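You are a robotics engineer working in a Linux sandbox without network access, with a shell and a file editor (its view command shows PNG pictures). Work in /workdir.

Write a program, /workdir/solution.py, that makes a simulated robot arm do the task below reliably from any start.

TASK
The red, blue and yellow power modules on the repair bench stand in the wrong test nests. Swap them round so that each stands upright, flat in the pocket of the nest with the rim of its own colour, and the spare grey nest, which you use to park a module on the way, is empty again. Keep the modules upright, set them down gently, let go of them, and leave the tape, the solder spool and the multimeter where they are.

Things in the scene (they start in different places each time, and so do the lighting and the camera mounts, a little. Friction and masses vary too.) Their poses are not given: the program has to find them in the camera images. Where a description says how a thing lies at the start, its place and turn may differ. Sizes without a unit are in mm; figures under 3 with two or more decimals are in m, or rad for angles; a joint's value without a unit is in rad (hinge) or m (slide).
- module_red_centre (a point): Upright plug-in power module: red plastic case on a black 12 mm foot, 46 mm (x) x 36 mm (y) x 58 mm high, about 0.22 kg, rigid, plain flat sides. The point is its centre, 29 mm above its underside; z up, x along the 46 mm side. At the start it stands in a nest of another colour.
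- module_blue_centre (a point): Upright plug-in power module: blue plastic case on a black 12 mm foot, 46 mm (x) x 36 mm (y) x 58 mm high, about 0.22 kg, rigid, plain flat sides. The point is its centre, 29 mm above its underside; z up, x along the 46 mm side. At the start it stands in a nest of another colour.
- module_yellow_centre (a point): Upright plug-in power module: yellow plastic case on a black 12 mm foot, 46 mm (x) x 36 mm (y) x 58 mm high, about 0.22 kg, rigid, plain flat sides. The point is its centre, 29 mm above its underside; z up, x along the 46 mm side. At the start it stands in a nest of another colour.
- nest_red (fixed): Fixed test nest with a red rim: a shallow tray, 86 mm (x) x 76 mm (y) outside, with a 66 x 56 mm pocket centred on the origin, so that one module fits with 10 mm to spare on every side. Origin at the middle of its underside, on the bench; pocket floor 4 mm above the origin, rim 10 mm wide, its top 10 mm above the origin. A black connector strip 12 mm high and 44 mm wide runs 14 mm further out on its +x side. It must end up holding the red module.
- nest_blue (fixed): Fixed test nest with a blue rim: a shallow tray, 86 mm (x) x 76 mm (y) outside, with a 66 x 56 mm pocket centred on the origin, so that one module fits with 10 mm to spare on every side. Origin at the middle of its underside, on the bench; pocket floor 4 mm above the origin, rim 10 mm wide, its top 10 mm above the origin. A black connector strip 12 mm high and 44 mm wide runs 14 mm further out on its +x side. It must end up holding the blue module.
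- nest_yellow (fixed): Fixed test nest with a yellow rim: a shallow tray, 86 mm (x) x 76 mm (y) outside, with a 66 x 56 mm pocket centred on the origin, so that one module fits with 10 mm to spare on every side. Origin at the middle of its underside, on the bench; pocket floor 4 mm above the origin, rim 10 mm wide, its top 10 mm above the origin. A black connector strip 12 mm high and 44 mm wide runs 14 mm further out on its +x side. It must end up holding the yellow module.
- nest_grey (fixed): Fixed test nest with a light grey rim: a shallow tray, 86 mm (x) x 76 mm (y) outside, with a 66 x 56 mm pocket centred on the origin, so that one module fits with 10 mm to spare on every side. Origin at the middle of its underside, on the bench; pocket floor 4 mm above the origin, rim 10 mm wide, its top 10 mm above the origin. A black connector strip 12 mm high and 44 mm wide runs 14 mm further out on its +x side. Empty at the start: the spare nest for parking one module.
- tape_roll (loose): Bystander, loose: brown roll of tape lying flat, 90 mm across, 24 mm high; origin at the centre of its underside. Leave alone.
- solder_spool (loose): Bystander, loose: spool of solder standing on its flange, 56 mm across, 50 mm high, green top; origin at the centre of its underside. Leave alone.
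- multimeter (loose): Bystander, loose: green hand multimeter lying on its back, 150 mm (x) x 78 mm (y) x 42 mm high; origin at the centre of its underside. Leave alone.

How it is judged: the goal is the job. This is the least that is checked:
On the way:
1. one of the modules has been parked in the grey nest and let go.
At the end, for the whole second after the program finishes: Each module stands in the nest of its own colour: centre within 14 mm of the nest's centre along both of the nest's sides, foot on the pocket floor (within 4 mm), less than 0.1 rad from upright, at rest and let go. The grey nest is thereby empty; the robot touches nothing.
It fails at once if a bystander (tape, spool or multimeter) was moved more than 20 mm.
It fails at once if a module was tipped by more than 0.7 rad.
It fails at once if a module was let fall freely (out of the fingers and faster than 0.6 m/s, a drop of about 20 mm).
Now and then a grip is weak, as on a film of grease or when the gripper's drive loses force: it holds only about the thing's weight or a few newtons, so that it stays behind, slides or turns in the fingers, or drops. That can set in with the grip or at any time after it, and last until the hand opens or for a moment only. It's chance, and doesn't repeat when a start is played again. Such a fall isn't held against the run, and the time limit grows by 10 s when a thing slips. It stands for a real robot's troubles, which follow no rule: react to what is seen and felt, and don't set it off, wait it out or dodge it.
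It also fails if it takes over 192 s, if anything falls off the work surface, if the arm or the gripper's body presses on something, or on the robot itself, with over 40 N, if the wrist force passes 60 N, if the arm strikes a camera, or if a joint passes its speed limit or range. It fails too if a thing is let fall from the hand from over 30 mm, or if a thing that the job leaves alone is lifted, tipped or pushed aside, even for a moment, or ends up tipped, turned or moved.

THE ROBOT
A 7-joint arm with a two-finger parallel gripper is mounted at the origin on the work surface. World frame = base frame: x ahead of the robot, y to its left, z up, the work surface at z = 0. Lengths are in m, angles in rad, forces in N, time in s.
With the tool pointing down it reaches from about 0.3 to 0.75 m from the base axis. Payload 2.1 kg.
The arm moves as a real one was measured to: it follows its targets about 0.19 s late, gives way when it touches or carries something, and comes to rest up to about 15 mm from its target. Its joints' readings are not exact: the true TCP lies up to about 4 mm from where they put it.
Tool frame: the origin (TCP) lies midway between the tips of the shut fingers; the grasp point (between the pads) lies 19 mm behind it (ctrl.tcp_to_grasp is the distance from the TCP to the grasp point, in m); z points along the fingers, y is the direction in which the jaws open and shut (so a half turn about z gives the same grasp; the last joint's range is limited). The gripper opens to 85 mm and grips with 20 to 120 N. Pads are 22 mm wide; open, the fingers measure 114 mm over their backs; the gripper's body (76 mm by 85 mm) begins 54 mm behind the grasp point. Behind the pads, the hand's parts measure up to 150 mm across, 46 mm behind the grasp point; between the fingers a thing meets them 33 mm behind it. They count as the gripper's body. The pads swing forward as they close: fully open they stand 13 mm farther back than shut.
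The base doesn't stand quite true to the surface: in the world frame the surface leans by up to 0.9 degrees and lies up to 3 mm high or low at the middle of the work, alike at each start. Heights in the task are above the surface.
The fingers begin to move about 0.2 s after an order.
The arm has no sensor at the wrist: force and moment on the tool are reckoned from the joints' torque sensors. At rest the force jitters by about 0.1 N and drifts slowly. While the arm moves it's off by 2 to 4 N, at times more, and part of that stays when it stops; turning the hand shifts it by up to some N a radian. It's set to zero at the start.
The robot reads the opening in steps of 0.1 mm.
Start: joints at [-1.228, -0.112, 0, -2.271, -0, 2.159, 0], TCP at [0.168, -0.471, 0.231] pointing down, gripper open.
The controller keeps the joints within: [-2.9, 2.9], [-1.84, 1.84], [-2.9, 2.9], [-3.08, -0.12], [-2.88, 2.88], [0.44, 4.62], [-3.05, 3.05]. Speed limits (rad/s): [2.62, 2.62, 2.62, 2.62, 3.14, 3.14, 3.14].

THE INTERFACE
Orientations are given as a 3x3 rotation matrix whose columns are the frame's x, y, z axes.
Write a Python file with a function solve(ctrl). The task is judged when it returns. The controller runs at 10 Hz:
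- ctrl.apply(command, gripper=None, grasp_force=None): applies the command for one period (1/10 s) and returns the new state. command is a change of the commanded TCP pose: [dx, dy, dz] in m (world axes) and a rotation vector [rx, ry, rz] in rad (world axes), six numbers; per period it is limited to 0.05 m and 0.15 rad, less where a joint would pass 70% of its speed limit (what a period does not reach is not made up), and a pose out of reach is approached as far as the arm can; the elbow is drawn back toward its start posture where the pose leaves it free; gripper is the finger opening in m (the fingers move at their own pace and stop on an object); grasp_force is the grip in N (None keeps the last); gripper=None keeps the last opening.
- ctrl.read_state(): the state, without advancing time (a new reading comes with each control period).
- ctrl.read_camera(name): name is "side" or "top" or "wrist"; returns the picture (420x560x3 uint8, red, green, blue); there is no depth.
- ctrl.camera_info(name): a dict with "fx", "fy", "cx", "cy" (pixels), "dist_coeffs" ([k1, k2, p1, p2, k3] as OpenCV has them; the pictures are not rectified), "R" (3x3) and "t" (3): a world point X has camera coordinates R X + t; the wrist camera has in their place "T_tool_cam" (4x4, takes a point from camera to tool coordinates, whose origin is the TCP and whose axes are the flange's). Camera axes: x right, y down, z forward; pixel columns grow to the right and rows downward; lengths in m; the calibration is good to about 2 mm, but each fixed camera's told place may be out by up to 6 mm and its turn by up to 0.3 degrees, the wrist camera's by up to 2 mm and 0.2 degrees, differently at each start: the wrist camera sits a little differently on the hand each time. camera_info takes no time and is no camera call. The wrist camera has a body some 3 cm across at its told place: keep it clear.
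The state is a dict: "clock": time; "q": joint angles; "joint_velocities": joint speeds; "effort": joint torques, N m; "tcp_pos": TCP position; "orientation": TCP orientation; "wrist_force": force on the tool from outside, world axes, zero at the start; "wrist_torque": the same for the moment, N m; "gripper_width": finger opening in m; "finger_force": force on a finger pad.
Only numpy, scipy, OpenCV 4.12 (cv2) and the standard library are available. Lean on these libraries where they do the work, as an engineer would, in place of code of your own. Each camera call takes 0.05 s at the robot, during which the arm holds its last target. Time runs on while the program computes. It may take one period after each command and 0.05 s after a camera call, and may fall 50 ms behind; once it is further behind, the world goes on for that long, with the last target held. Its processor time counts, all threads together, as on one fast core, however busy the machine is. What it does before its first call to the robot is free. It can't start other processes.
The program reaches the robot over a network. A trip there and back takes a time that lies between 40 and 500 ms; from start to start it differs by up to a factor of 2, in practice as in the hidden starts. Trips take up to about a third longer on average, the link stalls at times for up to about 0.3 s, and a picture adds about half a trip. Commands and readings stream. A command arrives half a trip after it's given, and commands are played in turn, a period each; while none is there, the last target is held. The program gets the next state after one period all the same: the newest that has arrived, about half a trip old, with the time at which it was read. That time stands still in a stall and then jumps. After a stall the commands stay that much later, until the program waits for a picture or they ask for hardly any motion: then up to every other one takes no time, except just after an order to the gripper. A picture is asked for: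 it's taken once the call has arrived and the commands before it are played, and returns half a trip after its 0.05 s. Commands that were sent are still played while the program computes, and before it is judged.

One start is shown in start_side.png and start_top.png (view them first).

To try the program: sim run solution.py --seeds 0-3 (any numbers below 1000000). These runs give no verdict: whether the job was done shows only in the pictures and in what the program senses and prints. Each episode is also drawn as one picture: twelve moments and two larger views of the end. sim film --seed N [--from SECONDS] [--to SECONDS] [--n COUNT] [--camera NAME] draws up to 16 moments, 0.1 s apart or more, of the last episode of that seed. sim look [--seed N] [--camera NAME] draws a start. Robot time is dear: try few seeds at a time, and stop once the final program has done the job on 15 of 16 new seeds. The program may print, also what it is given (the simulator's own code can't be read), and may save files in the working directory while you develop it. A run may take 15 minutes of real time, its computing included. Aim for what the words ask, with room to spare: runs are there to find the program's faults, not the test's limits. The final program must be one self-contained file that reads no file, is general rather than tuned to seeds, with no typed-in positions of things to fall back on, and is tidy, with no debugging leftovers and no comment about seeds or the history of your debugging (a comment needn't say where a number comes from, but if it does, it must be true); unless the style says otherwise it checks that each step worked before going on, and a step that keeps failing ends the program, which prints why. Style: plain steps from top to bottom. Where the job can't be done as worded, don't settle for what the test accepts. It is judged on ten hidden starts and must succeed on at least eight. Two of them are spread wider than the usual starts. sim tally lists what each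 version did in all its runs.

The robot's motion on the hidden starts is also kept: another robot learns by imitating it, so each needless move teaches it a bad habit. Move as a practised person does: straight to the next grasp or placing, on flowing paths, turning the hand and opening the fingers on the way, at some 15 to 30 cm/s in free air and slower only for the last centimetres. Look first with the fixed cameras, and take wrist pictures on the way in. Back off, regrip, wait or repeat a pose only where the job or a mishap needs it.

View /workdir/start_side.png

View /workdir/start_top.png

```bash
cd /workdir; ls -la; sim --help; sim run --help; sim film --help; sim look --help; nproc; python3 -c "import cv2,scipy;print(cv2.__version__,scipy.__version__)"
```

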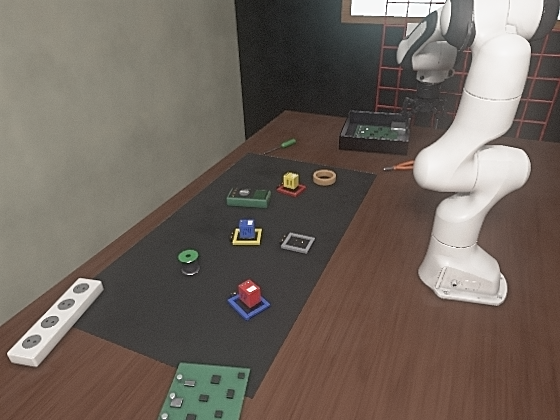

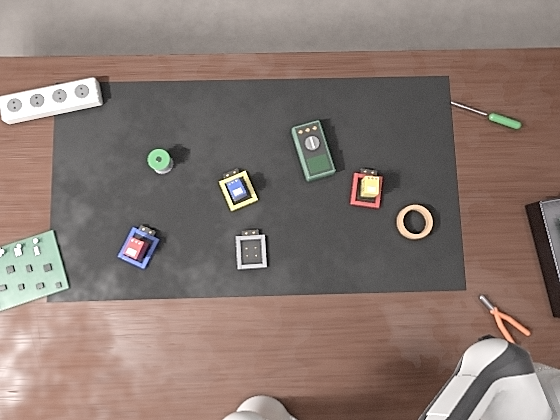

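```text
total 656
drwxr-xr-x  3 agent agent   4096 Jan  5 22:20 .
drwxr-xr-x 23 root  root    4096 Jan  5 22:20 ..
drwxr-xr-x  2 agent agent   4096 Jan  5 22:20 pics
-rw-r--r--  1 agent agent 335102 Jan  1  1970 start_side.png
-rw-r--r--  1 agent agent 323356 Jan  1  1970 start_top.png
usage: sim [-h] {run,look,film,tally} ...

positional arguments:
  {run,look,film,tally}

options:
  -h, --help            show this help message and exit
usage: sim run [-h] [--seeds SEEDS] [--film] program

positional arguments:
  program

options:
  -h, --help     show this help message and exit
  --seeds SEEDS
  --film
usage: sim film [-h] [--seed SEED] [--from START] [--to STOP] [--n N]
                [--camera CAMERA]

options:
  -h, --help       show this help message and exit
  --seed SEED
  --from START
  --to STOP
  --n N
  --camera CAMERA
usage: sim look [-h] [--seed SEED] [--camera CAMERA]

options:
  -h, --help       show this help message and exit
  --seed SEED
  --camera CAMERA
4
4.12.0 1.16.1
```

```bash
cd /workdir; for s in 1 2 3; do sim look --seed $s; done; sim look --seed 1 --camera wrist; ls pics; sim tally
mkdir -p data; cat > probe.py <<'E'
import numpy as np, cv2, pickle, time
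def solve(ctrl):
    s=ctrl.read_state(); print(s, ctrl.tcp_to_grasp)
    d={'s':s}
    for n in ('top','side','wrist'):
        d[n]=(ctrl.read_camera(n),ctrl.camera_info(n)); print(n,d[n][1],ctrl.read_state()['clock'])
    pickle.dump(d,open('/workdir/data/p%d.pkl'%(abs(d['top'][1]['t'][0])*1e6),'wb'))
    print([a for a in dir(ctrl) if a[0]!='_'])
E
sim run probe.py --seeds 0-1
```

```text
picture: /workdir/pics/look_1.png
picture: /workdir/pics/look_2.png
picture: /workdir/pics/look_3.png
picture: /workdir/pics/look_4.png
look_1.png
look_2.png
look_3.png
look_4.png
no runs yet
seed 0: ran (2.58 s)
  peaks (forces smoothed over 0.04 s; joint_speed as a share of its limit): {'wrist_N': 0.04, 'joint_speed': 0.0}
  printed:
    {'clock': 0.0, 'q': array([-1.22800398e+00, -1.10224528e-01,  7.74611992e-06, -2.27100066e+00,
            1.31367095e-07,  2.15915971e+00,  7.58948179e-06]), 'joint_velocities': array([-0.00391133, -0.00146124, -0.00325924, -0.00037253,  0.00178459,
            0.00589101,  0.00019915]), 'effort': array([  0.24810645, -27.20472052,   0.25261029,  22.96767265,
             0.661499  ,   2.43473257,   0.08846243]), 'tcp_pos': array([ 0.16798522, -0.47069149,  0.23053292]), 'orientation': array([[ 3.36117877e-01, -9.41819769e-01, -5.44017554e-04],
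           [-9.41818539e-01, -3.36118318e-01,  1.52211667e-03],
           [-1.61641384e-03,  7.55192570e-07, -9.99998694e-01]]), 'wrist_force': array([0., 0., 0.]), 'wrist_torque': array([-0.00216594, -0.00140101, -0.00325792]), 'finger_force': 0.0, 'gripper_width': 0.085455} 0.0187
    top {'fx': 446.4527500403551, 'fy': 446.4527500403551, 'cx': 277.24661194790565, 'cy': 217.65807661064525, 'dist_coeffs': array([0.00825354, 0.        , 0.        , 0.        , 0.        ]), 'R': array([[-0.00724614, -0.99988154,  0.01357929],
           [-0.98601072,  0.0048829 , -0.16661038],
           [ 0.16652434, -0.01459661, -0.9859293 ]]), 't': array([-0.04542046,  0.54456281,  1.10070783])} 0.2667
    side {'fx': 419.04746685716566, 'fy': 419.04746685716566, 'cx': 282.3913398563062, 'cy': 212.2763961910027, 'dist_coeffs': array([0.03376696, 0.        , 0.        , 0.        , 0.        ]), 'R': array([[-0.89611829, -0.44294638,  0.02775826],
           [-0.2492319 ,  0.45049359, -0.85728582],
           [ 0.36722673, -0.77514775, -0.51409191]]), 't': array([0.46545753, 0.19573376, 1.16193662])} 0.7167
    wrist {'fx': 383.80132569823536, 'fy': 383.80132569823536, 'cx': 278.29524344020297, 'cy': 208.09305716834203, 'dist_coeffs': array([-0.11158947,  0.        ,  0.        ,  0.        ,  0.        ]), 'T_tool_cam': array([[ 5.16207391e-05,  9.65712835e-01,  2.59612630e-01,
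            -6.42163045e-02],
           [-9.99999998e-01,  4.04449645e-05,  4.83894706e-05,
             1.50213755e-02],
           [ 3.62303093e-05, -2.59612632e-01,  9.65712835e-01,
            -1.42516239e-01],
           [ 0.00000000e+00,  0.00000000e+00,  0.00000000e+00,
             1.00000000e+00]])} 1.125
    ['MotionError', 'apply', 'camera_info', 'read_camera', 'read_state', 'tcp_to_grasp']
seed 1: ran (2.64 s)
  peaks (forces smoothed over 0.04 s; joint_speed as a share of its limit): {'wrist_N': 0.04, 'joint_speed': 0.0}
  printed:
    {'clock': 0.0, 'q': array([-1.22799917e+00, -1.10220118e-01,  1.03587469e-06, -2.27100545e+00,
            1.49059337e-06,  2.15917244e+00, -1.92105581e-06]), 'joint_velocities': array([-3.34377226e-03, -1.98405769e-05,  4.14569143e-03,  2.98513527e-03,
            2.27178985e-03,  2.94492955e-03,  1.31110651e-03]), 'effort': array([  0.25484715, -27.15456338,   0.27672266,  23.02737913,
             0.70617836,   2.45399643,   0.08767711]), 'tcp_pos': array([ 0.16798501, -0.47069271,  0.23052966]), 'orientation': array([[ 3.36124377e-01, -9.41817451e-01, -5.41068829e-04],
           [-9.41816225e-01, -3.36124813e-01,  1.51942315e-03],
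           [-1.61288590e-03, -1.12775904e-06, -9.99998699e-01]]), 'wrist_force': array([0., 0., 0.]), 'wrist_torque': array([ 0.00321494, -0.00735564,  0.00217624]), 'finger_force': 0.0, 'gripper_width': 0.085455} 0.0187
    top {'fx': 446.4527500403551, 'fy': 446.4527500403551, 'cx': 277.24661194790565, 'cy': 217.65807661064525, 'dist_coeffs': array([0.00825354, 0.        , 0.        , 0.        , 0.        ]), 'R': array([[-0.01984624, -0.99977499,  0.00748933],
           [-0.98439095,  0.01822956, -0.17504896],
           [ 0.17487305, -0.01084649, -0.98453124]]), 't': array([-0.02348393,  0.54075518,  1.12012044])} 0.3167
    side {'fx': 419.04746685716566, 'fy': 419.04746685716566, 'cx': 282.3913398563062, 'cy': 212.2763961910027, 'dist_coeffs': array([0.03376696, 0.        , 0.        , 0.        , 0.        ]), 'R': array([[-0.90713713, -0.42077195, -0.00729296],
           [-0.21296775,  0.47394356, -0.85441339],
           [ 0.36296964, -0.77351695, -0.51954266]]), 't': array([0.47557384, 0.17349965, 1.18327991])} 0.7333
    wrist {'fx': 383.80132569823536, 'fy': 383.80132569823536, 'cx': 278.29524344020297, 'cy': 208.09305716834203, 'dist_coeffs': array([-0.11158947,  0.        ,  0.        ,  0.        ,  0.        ]), 'T_tool_cam': array([[ 5.16207391e-05,  9.65712835e-01,  2.59612630e-01,
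            -6.42162967e-02],
           [-9.99999998e-01,  4.04449645e-05,  4.83894706e-05,
             1.50215703e-02],
           [ 3.62303093e-05, -2.59612632e-01,  9.65712835e-01,
            -1.42513830e-01],
           [ 0.00000000e+00,  0.00000000e+00,  0.00000000e+00,
             1.00000000e+00]])} 1.15
    ['MotionError', 'apply', 'camera_info', 'read_camera', 'read_state', 'tcp_to_grasp']
2 run
```

```bash
cd /workdir; for s in 4 5 6 7 8 9 10 11 12 13 14 15; do sim look --seed $s --camera top; done >/dev/null; ls pics data; python3 -c "
import cv2,numpy as np
I=[cv2.imread('pics/look_%d.png'%i) for i in range(1,17)]
print([i.shape for i in I if i is not None])
"
```

View /workdir/pics/look_1.png

View /workdir/pics/look_4.png

```text
data:
p23483.pkl
p45420.pkl

pics:
look_1.png
look_10.png
look_11.png
look_12.png
look_13.png
look_14.png
look_15.png
look_16.png
look_2.png
look_3.png
look_4.png
look_5.png
look_6.png
look_7.png
look_8.png
look_9.png
[(420, 560, 3), (420, 560, 3), (420, 560, 3), (420, 560, 3), (420, 560, 3), (420, 560, 3), (420, 560, 3), (420, 560, 3), (420, 560, 3), (420, 560, 3), (420, 560, 3), (420, 560, 3), (420, 560, 3), (420, 560, 3), (420, 560, 3), (420, 560, 3)]
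```

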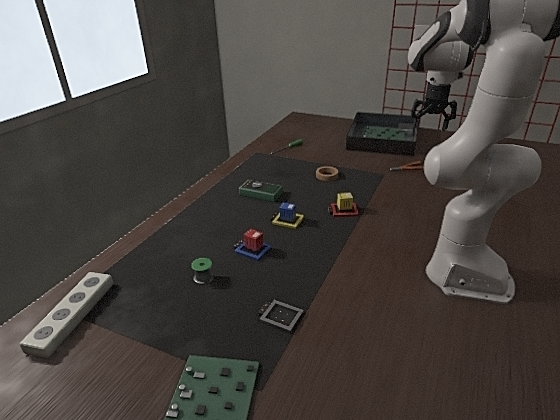

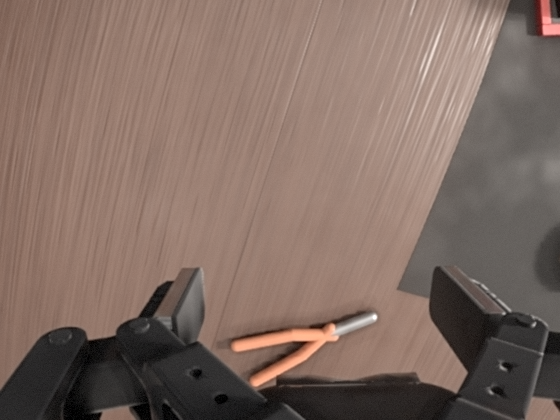

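```bash
cd /workdir; python3 -c "
import cv2,numpy as np,pickle
I=[cv2.imread('pics/look_%d.png'%i)[50:330,20:520] for i in range(5,17)]
cv2.imwrite('m.png',np.vstack([np.hstack(I[i:i+3]) for i in range(0,12,3)]))
d=pickle.load(open('data/p23483.pkl','rb'))
a=cv2.resize(d['top'][0][110:310,90:450,::-1],None,fx=4,fy=4,interpolation=cv2.INTER_CUBIC)
b=cv2.resize(d['side'][0][160:340,100:460,::-1],None,fx=4,fy=4,interpolation=cv2.INTER_CUBIC)
cv2.imwrite('z.png',np.vstack([a,b]))
"
```

View /workdir/m.png

View /workdir/z.png

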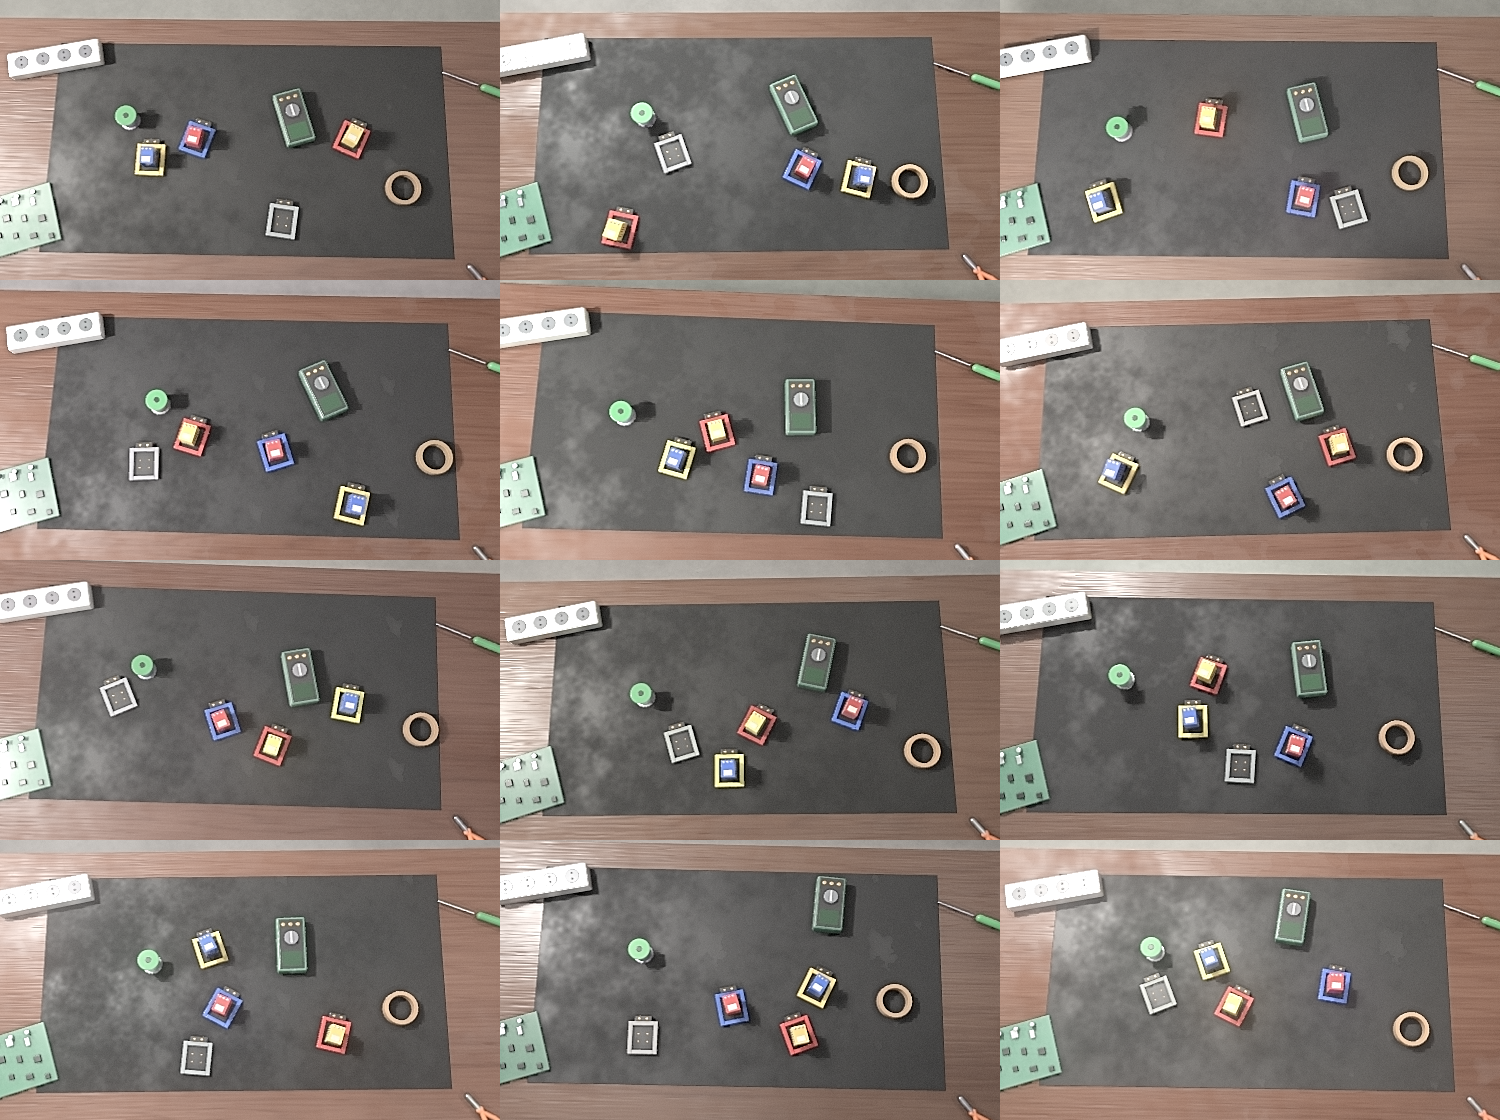

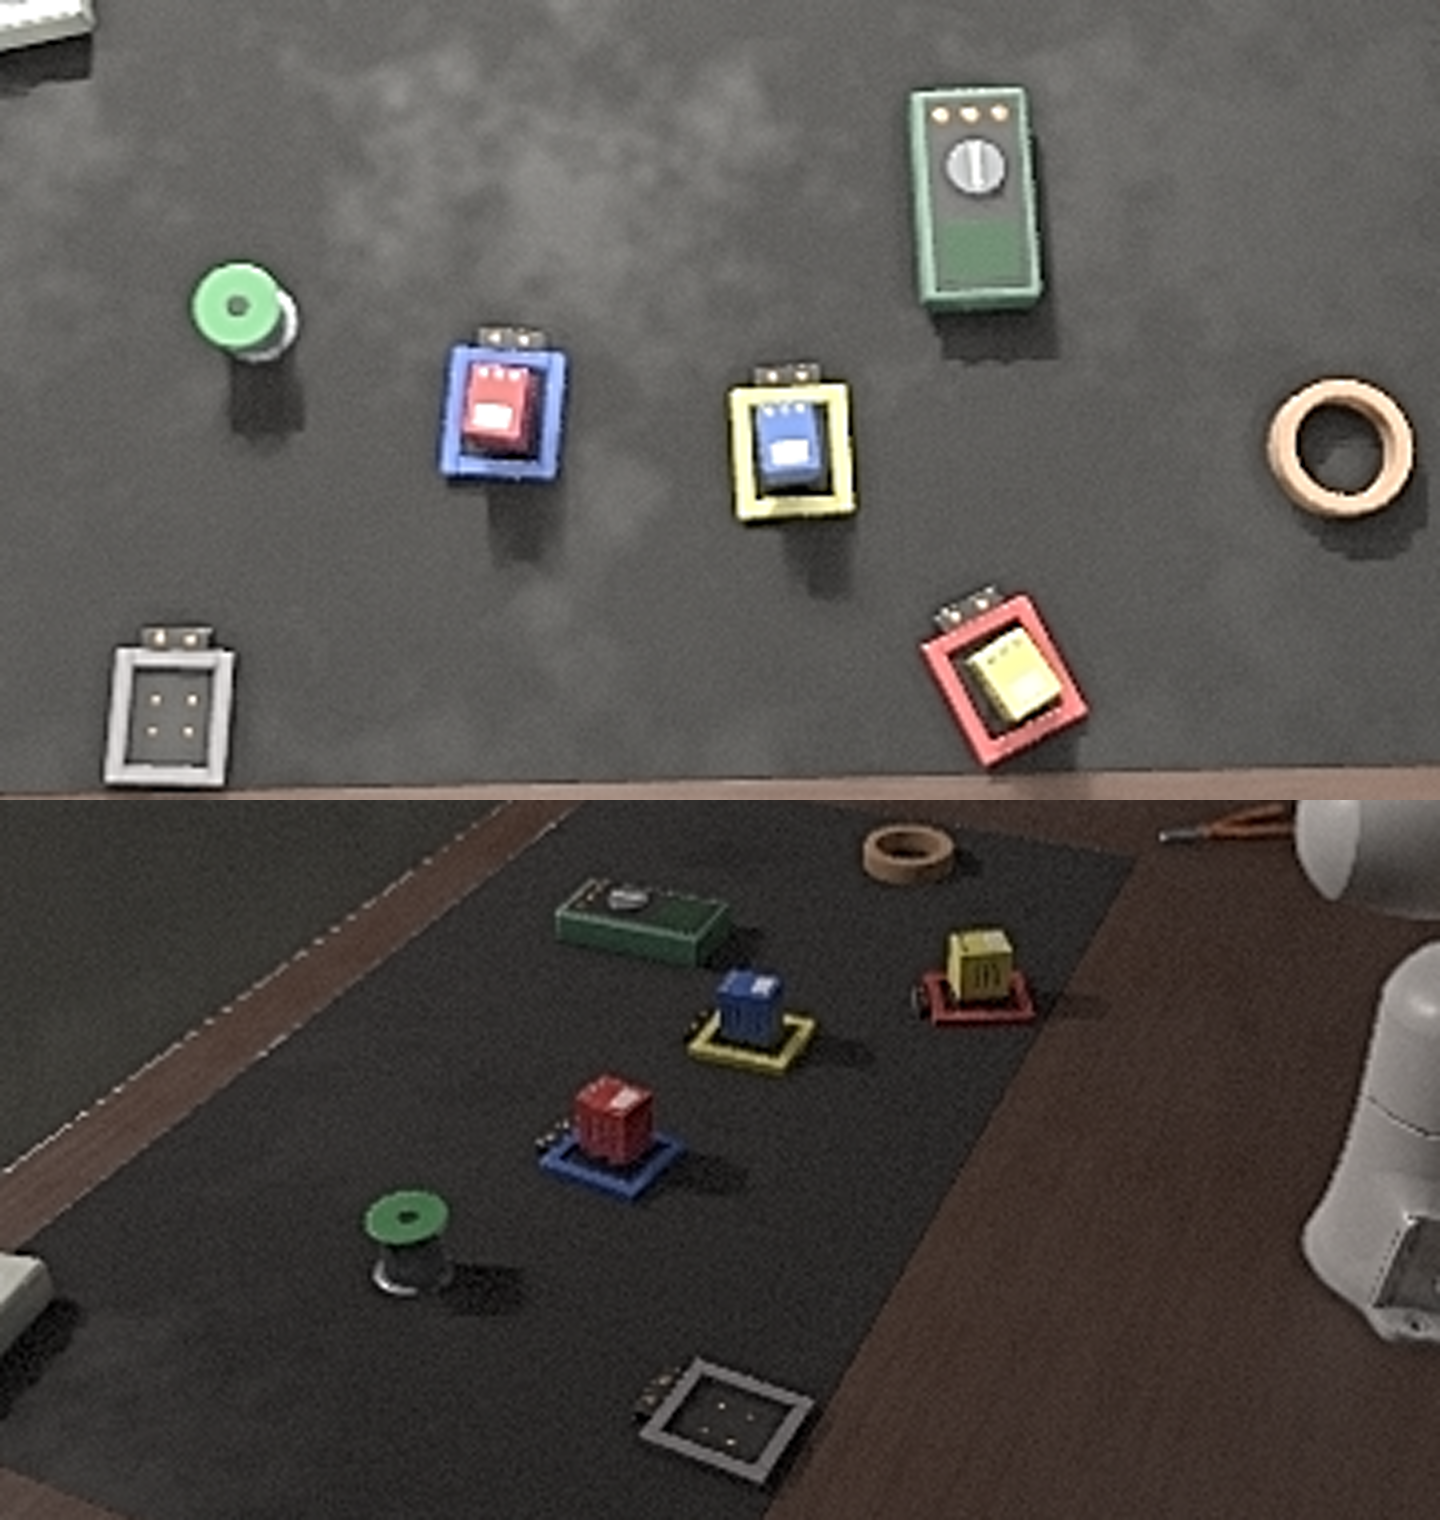

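```bash
cd /workdir; cat > proto.py <<'E'
import numpy as np, cv2, pickle
from scipy.spatial.transform import Rotation as Rot
COL=('red','blue','yellow')
def cmap(img,c):
    r,g,b=cv2.split(img.astype(np.float32))
    mx=np.maximum(np.maximum(r,g),b); mn=np.minimum(np.minimum(r,g),b)
    if c=='red': s=(r-np.maximum(g,b)-np.abs(g-b))/(mx+25)/.3
    elif c=='blue': s=(b-np.maximum(r,g))/(mx+25)/.22
    elif c=='yellow': s=(np.minimum(r,g)-b-np.abs(r-g))/(mx+25)/.2
    else: s=(mn-2*(mx-mn))/200
    return np.clip(s,0,1)
def proj(P,i):
    K=np.array([[i['fx'],0,i['cx']],[0,i['fy'],i['cy']],[0,0,1]])
    c=P@i['R'].T+i['t']; n=c[...,:2]/c[...,2:]
    n=n*(1+i['dist_coeffs'][0]*(n**2).sum(-1,keepdims=True))
    return n*[i['fx'],i['fy']]+[i['cx'],i['cy']]
S=.002
xs=np.arange(.2,.85,S); ys=np.arange(-.5,.5,S)
def find(img,i,c,nest):
    X,Y=np.meshgrid(xs,ys,indexing='ij')
    uv=proj(np.dstack([X,Y,0*X+(.01 if nest else .05)]),i).astype(np.float32)
    m=cv2.remap(cmap(img,c),uv,None,cv2.INTER_LINEAR)
    a=np.arange(-32,33)*S; A,B=np.meshgrid(a,a,indexing='ij'); best=(-1,)
    for yaw in np.radians(np.arange(-90,90,6)):
        u=abs(A*np.cos(yaw)+B*np.sin(yaw)); v=abs(-A*np.sin(yaw)+B*np.cos(yaw))
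        box=lambda p,q:np.clip(np.minimum(p-u,q-v)/S+.5,0,1)
        t=box(.043,.038)-box(.033,.028) if nest else box(.023,.018)
        r=cv2.matchTemplate(m,t.astype(np.float32),cv2.TM_CCOEFF_NORMED)
        _,s,_,l=cv2.minMaxLoc(r)
        if s>best[0]: best=(s,xs[l[1]+32],ys[l[0]+32],yaw)
    return np.array(best)
def solve(ctrl):
    log=[];pics=[]
    img=ctrl.read_camera('top'); i=ctrl.camera_info('top'); pics.append(('top',img,i,ctrl.read_state()))
    N={c:find(img,i,c,1) for c in COL+('grey',)}; M={c:find(img,i,c,0) for c in COL}
    print(N,M)
    s=ctrl.read_state(); cur=np.r_[s['tcp_pos'],np.arctan2(s['orientation'][1,0],s['orientation'][0,0])]
    def step(p,g=None):
        nonlocal cur
        d=p-cur; cur=p.copy()
        s=ctrl.apply([*d[:3],0,0,d[3]],g,50); log.append((cur.copy(),s))
    def go(p,T,g=None):
        p=np.array(p);a=cur.copy();n=int(T*10)
        for k in range(1,n+1):
            t=k/n; step(a+(p-a)*(10*t**3-15*t**4+6*t**5),g)
    def pic(n): pics.append((n,ctrl.read_camera('wrist'),ctrl.camera_info('wrist'),ctrl.read_state())); log.append((cur.copy(),ctrl.read_state()))
    for c,d in (('yellow','grey'),('red','red')):
        m=M[c];n=N[d]
        go([m[1],m[2],.11,m[3]],2.5,.065); pic('a'); go(cur,1); pic('b')
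        go([m[1],m[2],.025,m[3]],1.2); go(cur,.6); go(cur,1.2,0); pic('c')
        go([m[1],m[2],.11,m[3]],1); go([n[1],n[2],.11,n[3]],2);pic('d'); go([n[1],n[2],.06,n[3]],1); go(cur,1); pic('e')
        go([n[1],n[2],.02,n[3]],2); go(cur,.5); go(cur,1,.065); go([n[1],n[2],.11,n[3]],1);pic('f')
    pickle.dump((log,pics,N,M),open('/workdir/data/run.pkl','wb'))
if __name__=='__main__':
    import time
    i=pickle.load(open('data/p23483.pkl','rb'))['top'][1]
    np.set_printoptions(precision=2,suppress=True,linewidth=250)
    for k in range(5,17):
        img=cv2.imread('pics/look_%d.png'%k)[...,::-1];t=time.process_time()
        print(*[find(img,i,c,1) for c in COL+('grey',)],'|',*[find(img,i,c,0) for c in COL],round(time.process_time()-t,2))
E
python3 proto.py
```

```text
[1.   0.48 0.38 1.47] [ 1.    0.77  0.16 -1.57] [ 0.65  0.58  0.26 -0.1 ] [ 0.89  0.4  -0.1  -0.21] | [ 0.84  0.62  0.13 -0.21] [ 1.    0.75  0.01 -1.57] [ 0.86  0.62 -0.29 -0.52] 0.96
[ 1.    0.41 -0.25 -1.57] [ 0.69  0.54 -0.16 -0.42] [ 0.46  0.51 -0.31 -0.42] [0.78 0.59 0.2  0.31] | [ 1.    0.42 -0.01 -1.57] [ 1.    0.64 -0.26 -1.57] [0.84 0.39 0.33 1.15] 1.04
[ 0.68  0.69  0.1  -0.21] [ 1.    0.53 -0.04 -1.57] [ 0.97  0.52 -0.04 -0.84] [ 0.86  0.43 -0.27  0.21] | [ 0.81  0.46 -0.15 -0.31] [ 1.    0.56 -0.04 -1.36] [ 0.89  0.68  0.1  -0.21] 0.62
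[ 0.61  0.58  0.15 -0.31] [ 1.    0.5  -0.23 -1.57] [ 1.    0.53 -0.34 -1.57] [0.81 0.51 0.27 0.  ] | [ 0.83  0.53 -0.08  0.21] [ 1.    0.7  -0.05 -1.57] [ 1.    0.76 -0.38 -1.57] 0.58
[ 1.    0.51  0.26 -1.57] [ 0.74  0.47 -0.04 -0.1 ] [ 0.61  0.52  0.19 -0.31] [ 0.87  0.38 -0.19 -0.1 ] | [ 1.    0.49  0.36 -1.57] [ 0.8   0.51  0.18 -0.1 ] [0.79 0.59 0.07 0.31] 0.82
[ 0.68  0.55 -0.25  0.31] [1.   0.52 0.01 0.73] [ 0.59  0.49  0.33 -0.42] [ 0.86  0.66 -0.02  0.31] | [ 0.78  0.41 -0.1   0.42] [0.79 0.49 0.33 0.1 ] [ 0.87  0.55 -0.25  0.1 ] 0.98
[ 0.73  0.5  -0.07 -0.31] [ 1.    0.63 -0.06 -1.57] [ 0.64  0.61 -0.28 -0.21] [0.84 0.64 0.34 0.42] | [0.81 0.56 0.06 0.31] [ 1.    0.68  0.11 -0.31] [ 0.9   0.49 -0.07 -0.52] 1.0
[ 1.    0.5   0.13 -1.57] [ 1.    0.57  0.1  -1.57] [ 0.68  0.44  0.05 -0.1 ] [0.85 0.51 0.17 0.31] | [ 1.    0.47  0.1  -1.57] [ 1.    0.55  0.12 -1.57] [ 0.89  0.55 -0.03 -0.42] 0.98
[ 0.57  0.7   0.1  -0.31] [ 0.71  0.5  -0.13 -0.42] [0.61 0.57 0.15 0.  ] [ 0.91  0.45  0.01 -0.1 ] | [ 0.83  0.49 -0.13 -0.42] [ 1.    0.78 -0.11 -1.26] [ 0.87  0.7   0.1  -0.21] 1.15
[ 1.    0.51  0.28 -1.57] [ 1.    0.61  0.19 -1.57] [ 0.55  0.71  0.09 -1.26] [ 0.9   0.42  0.13 -0.1 ] | [ 1.    0.68  0.3  -1.36] [ 1.    0.7  -0.02 -1.57] [ 0.91  0.47 -0.23 -0.31] 1.05
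[ 0.66  0.47 -0.14  0.21] [ 1.    0.66 -0.1  -1.47] [ 0.62  0.6  -0.2  -0.52] [0.85 0.47 0.27 0.  ] | [0.79 0.55 0.03 0.21] [ 1.    0.77 -0.14 -1.57] [ 0.93  0.47 -0.14  0.21] 0.88
[ 1.    0.55  0.27 -1.57] [ 1.    0.68 -0.13 -1.57] [0.6  0.68 0.1  0.31] [0.73 0.59 0.24 0.31] | [ 1.    0.49  0.42 -1.57] [0.82 0.68 0.09 0.42] [ 0.87  0.55  0.03 -0.42] 0.62
```

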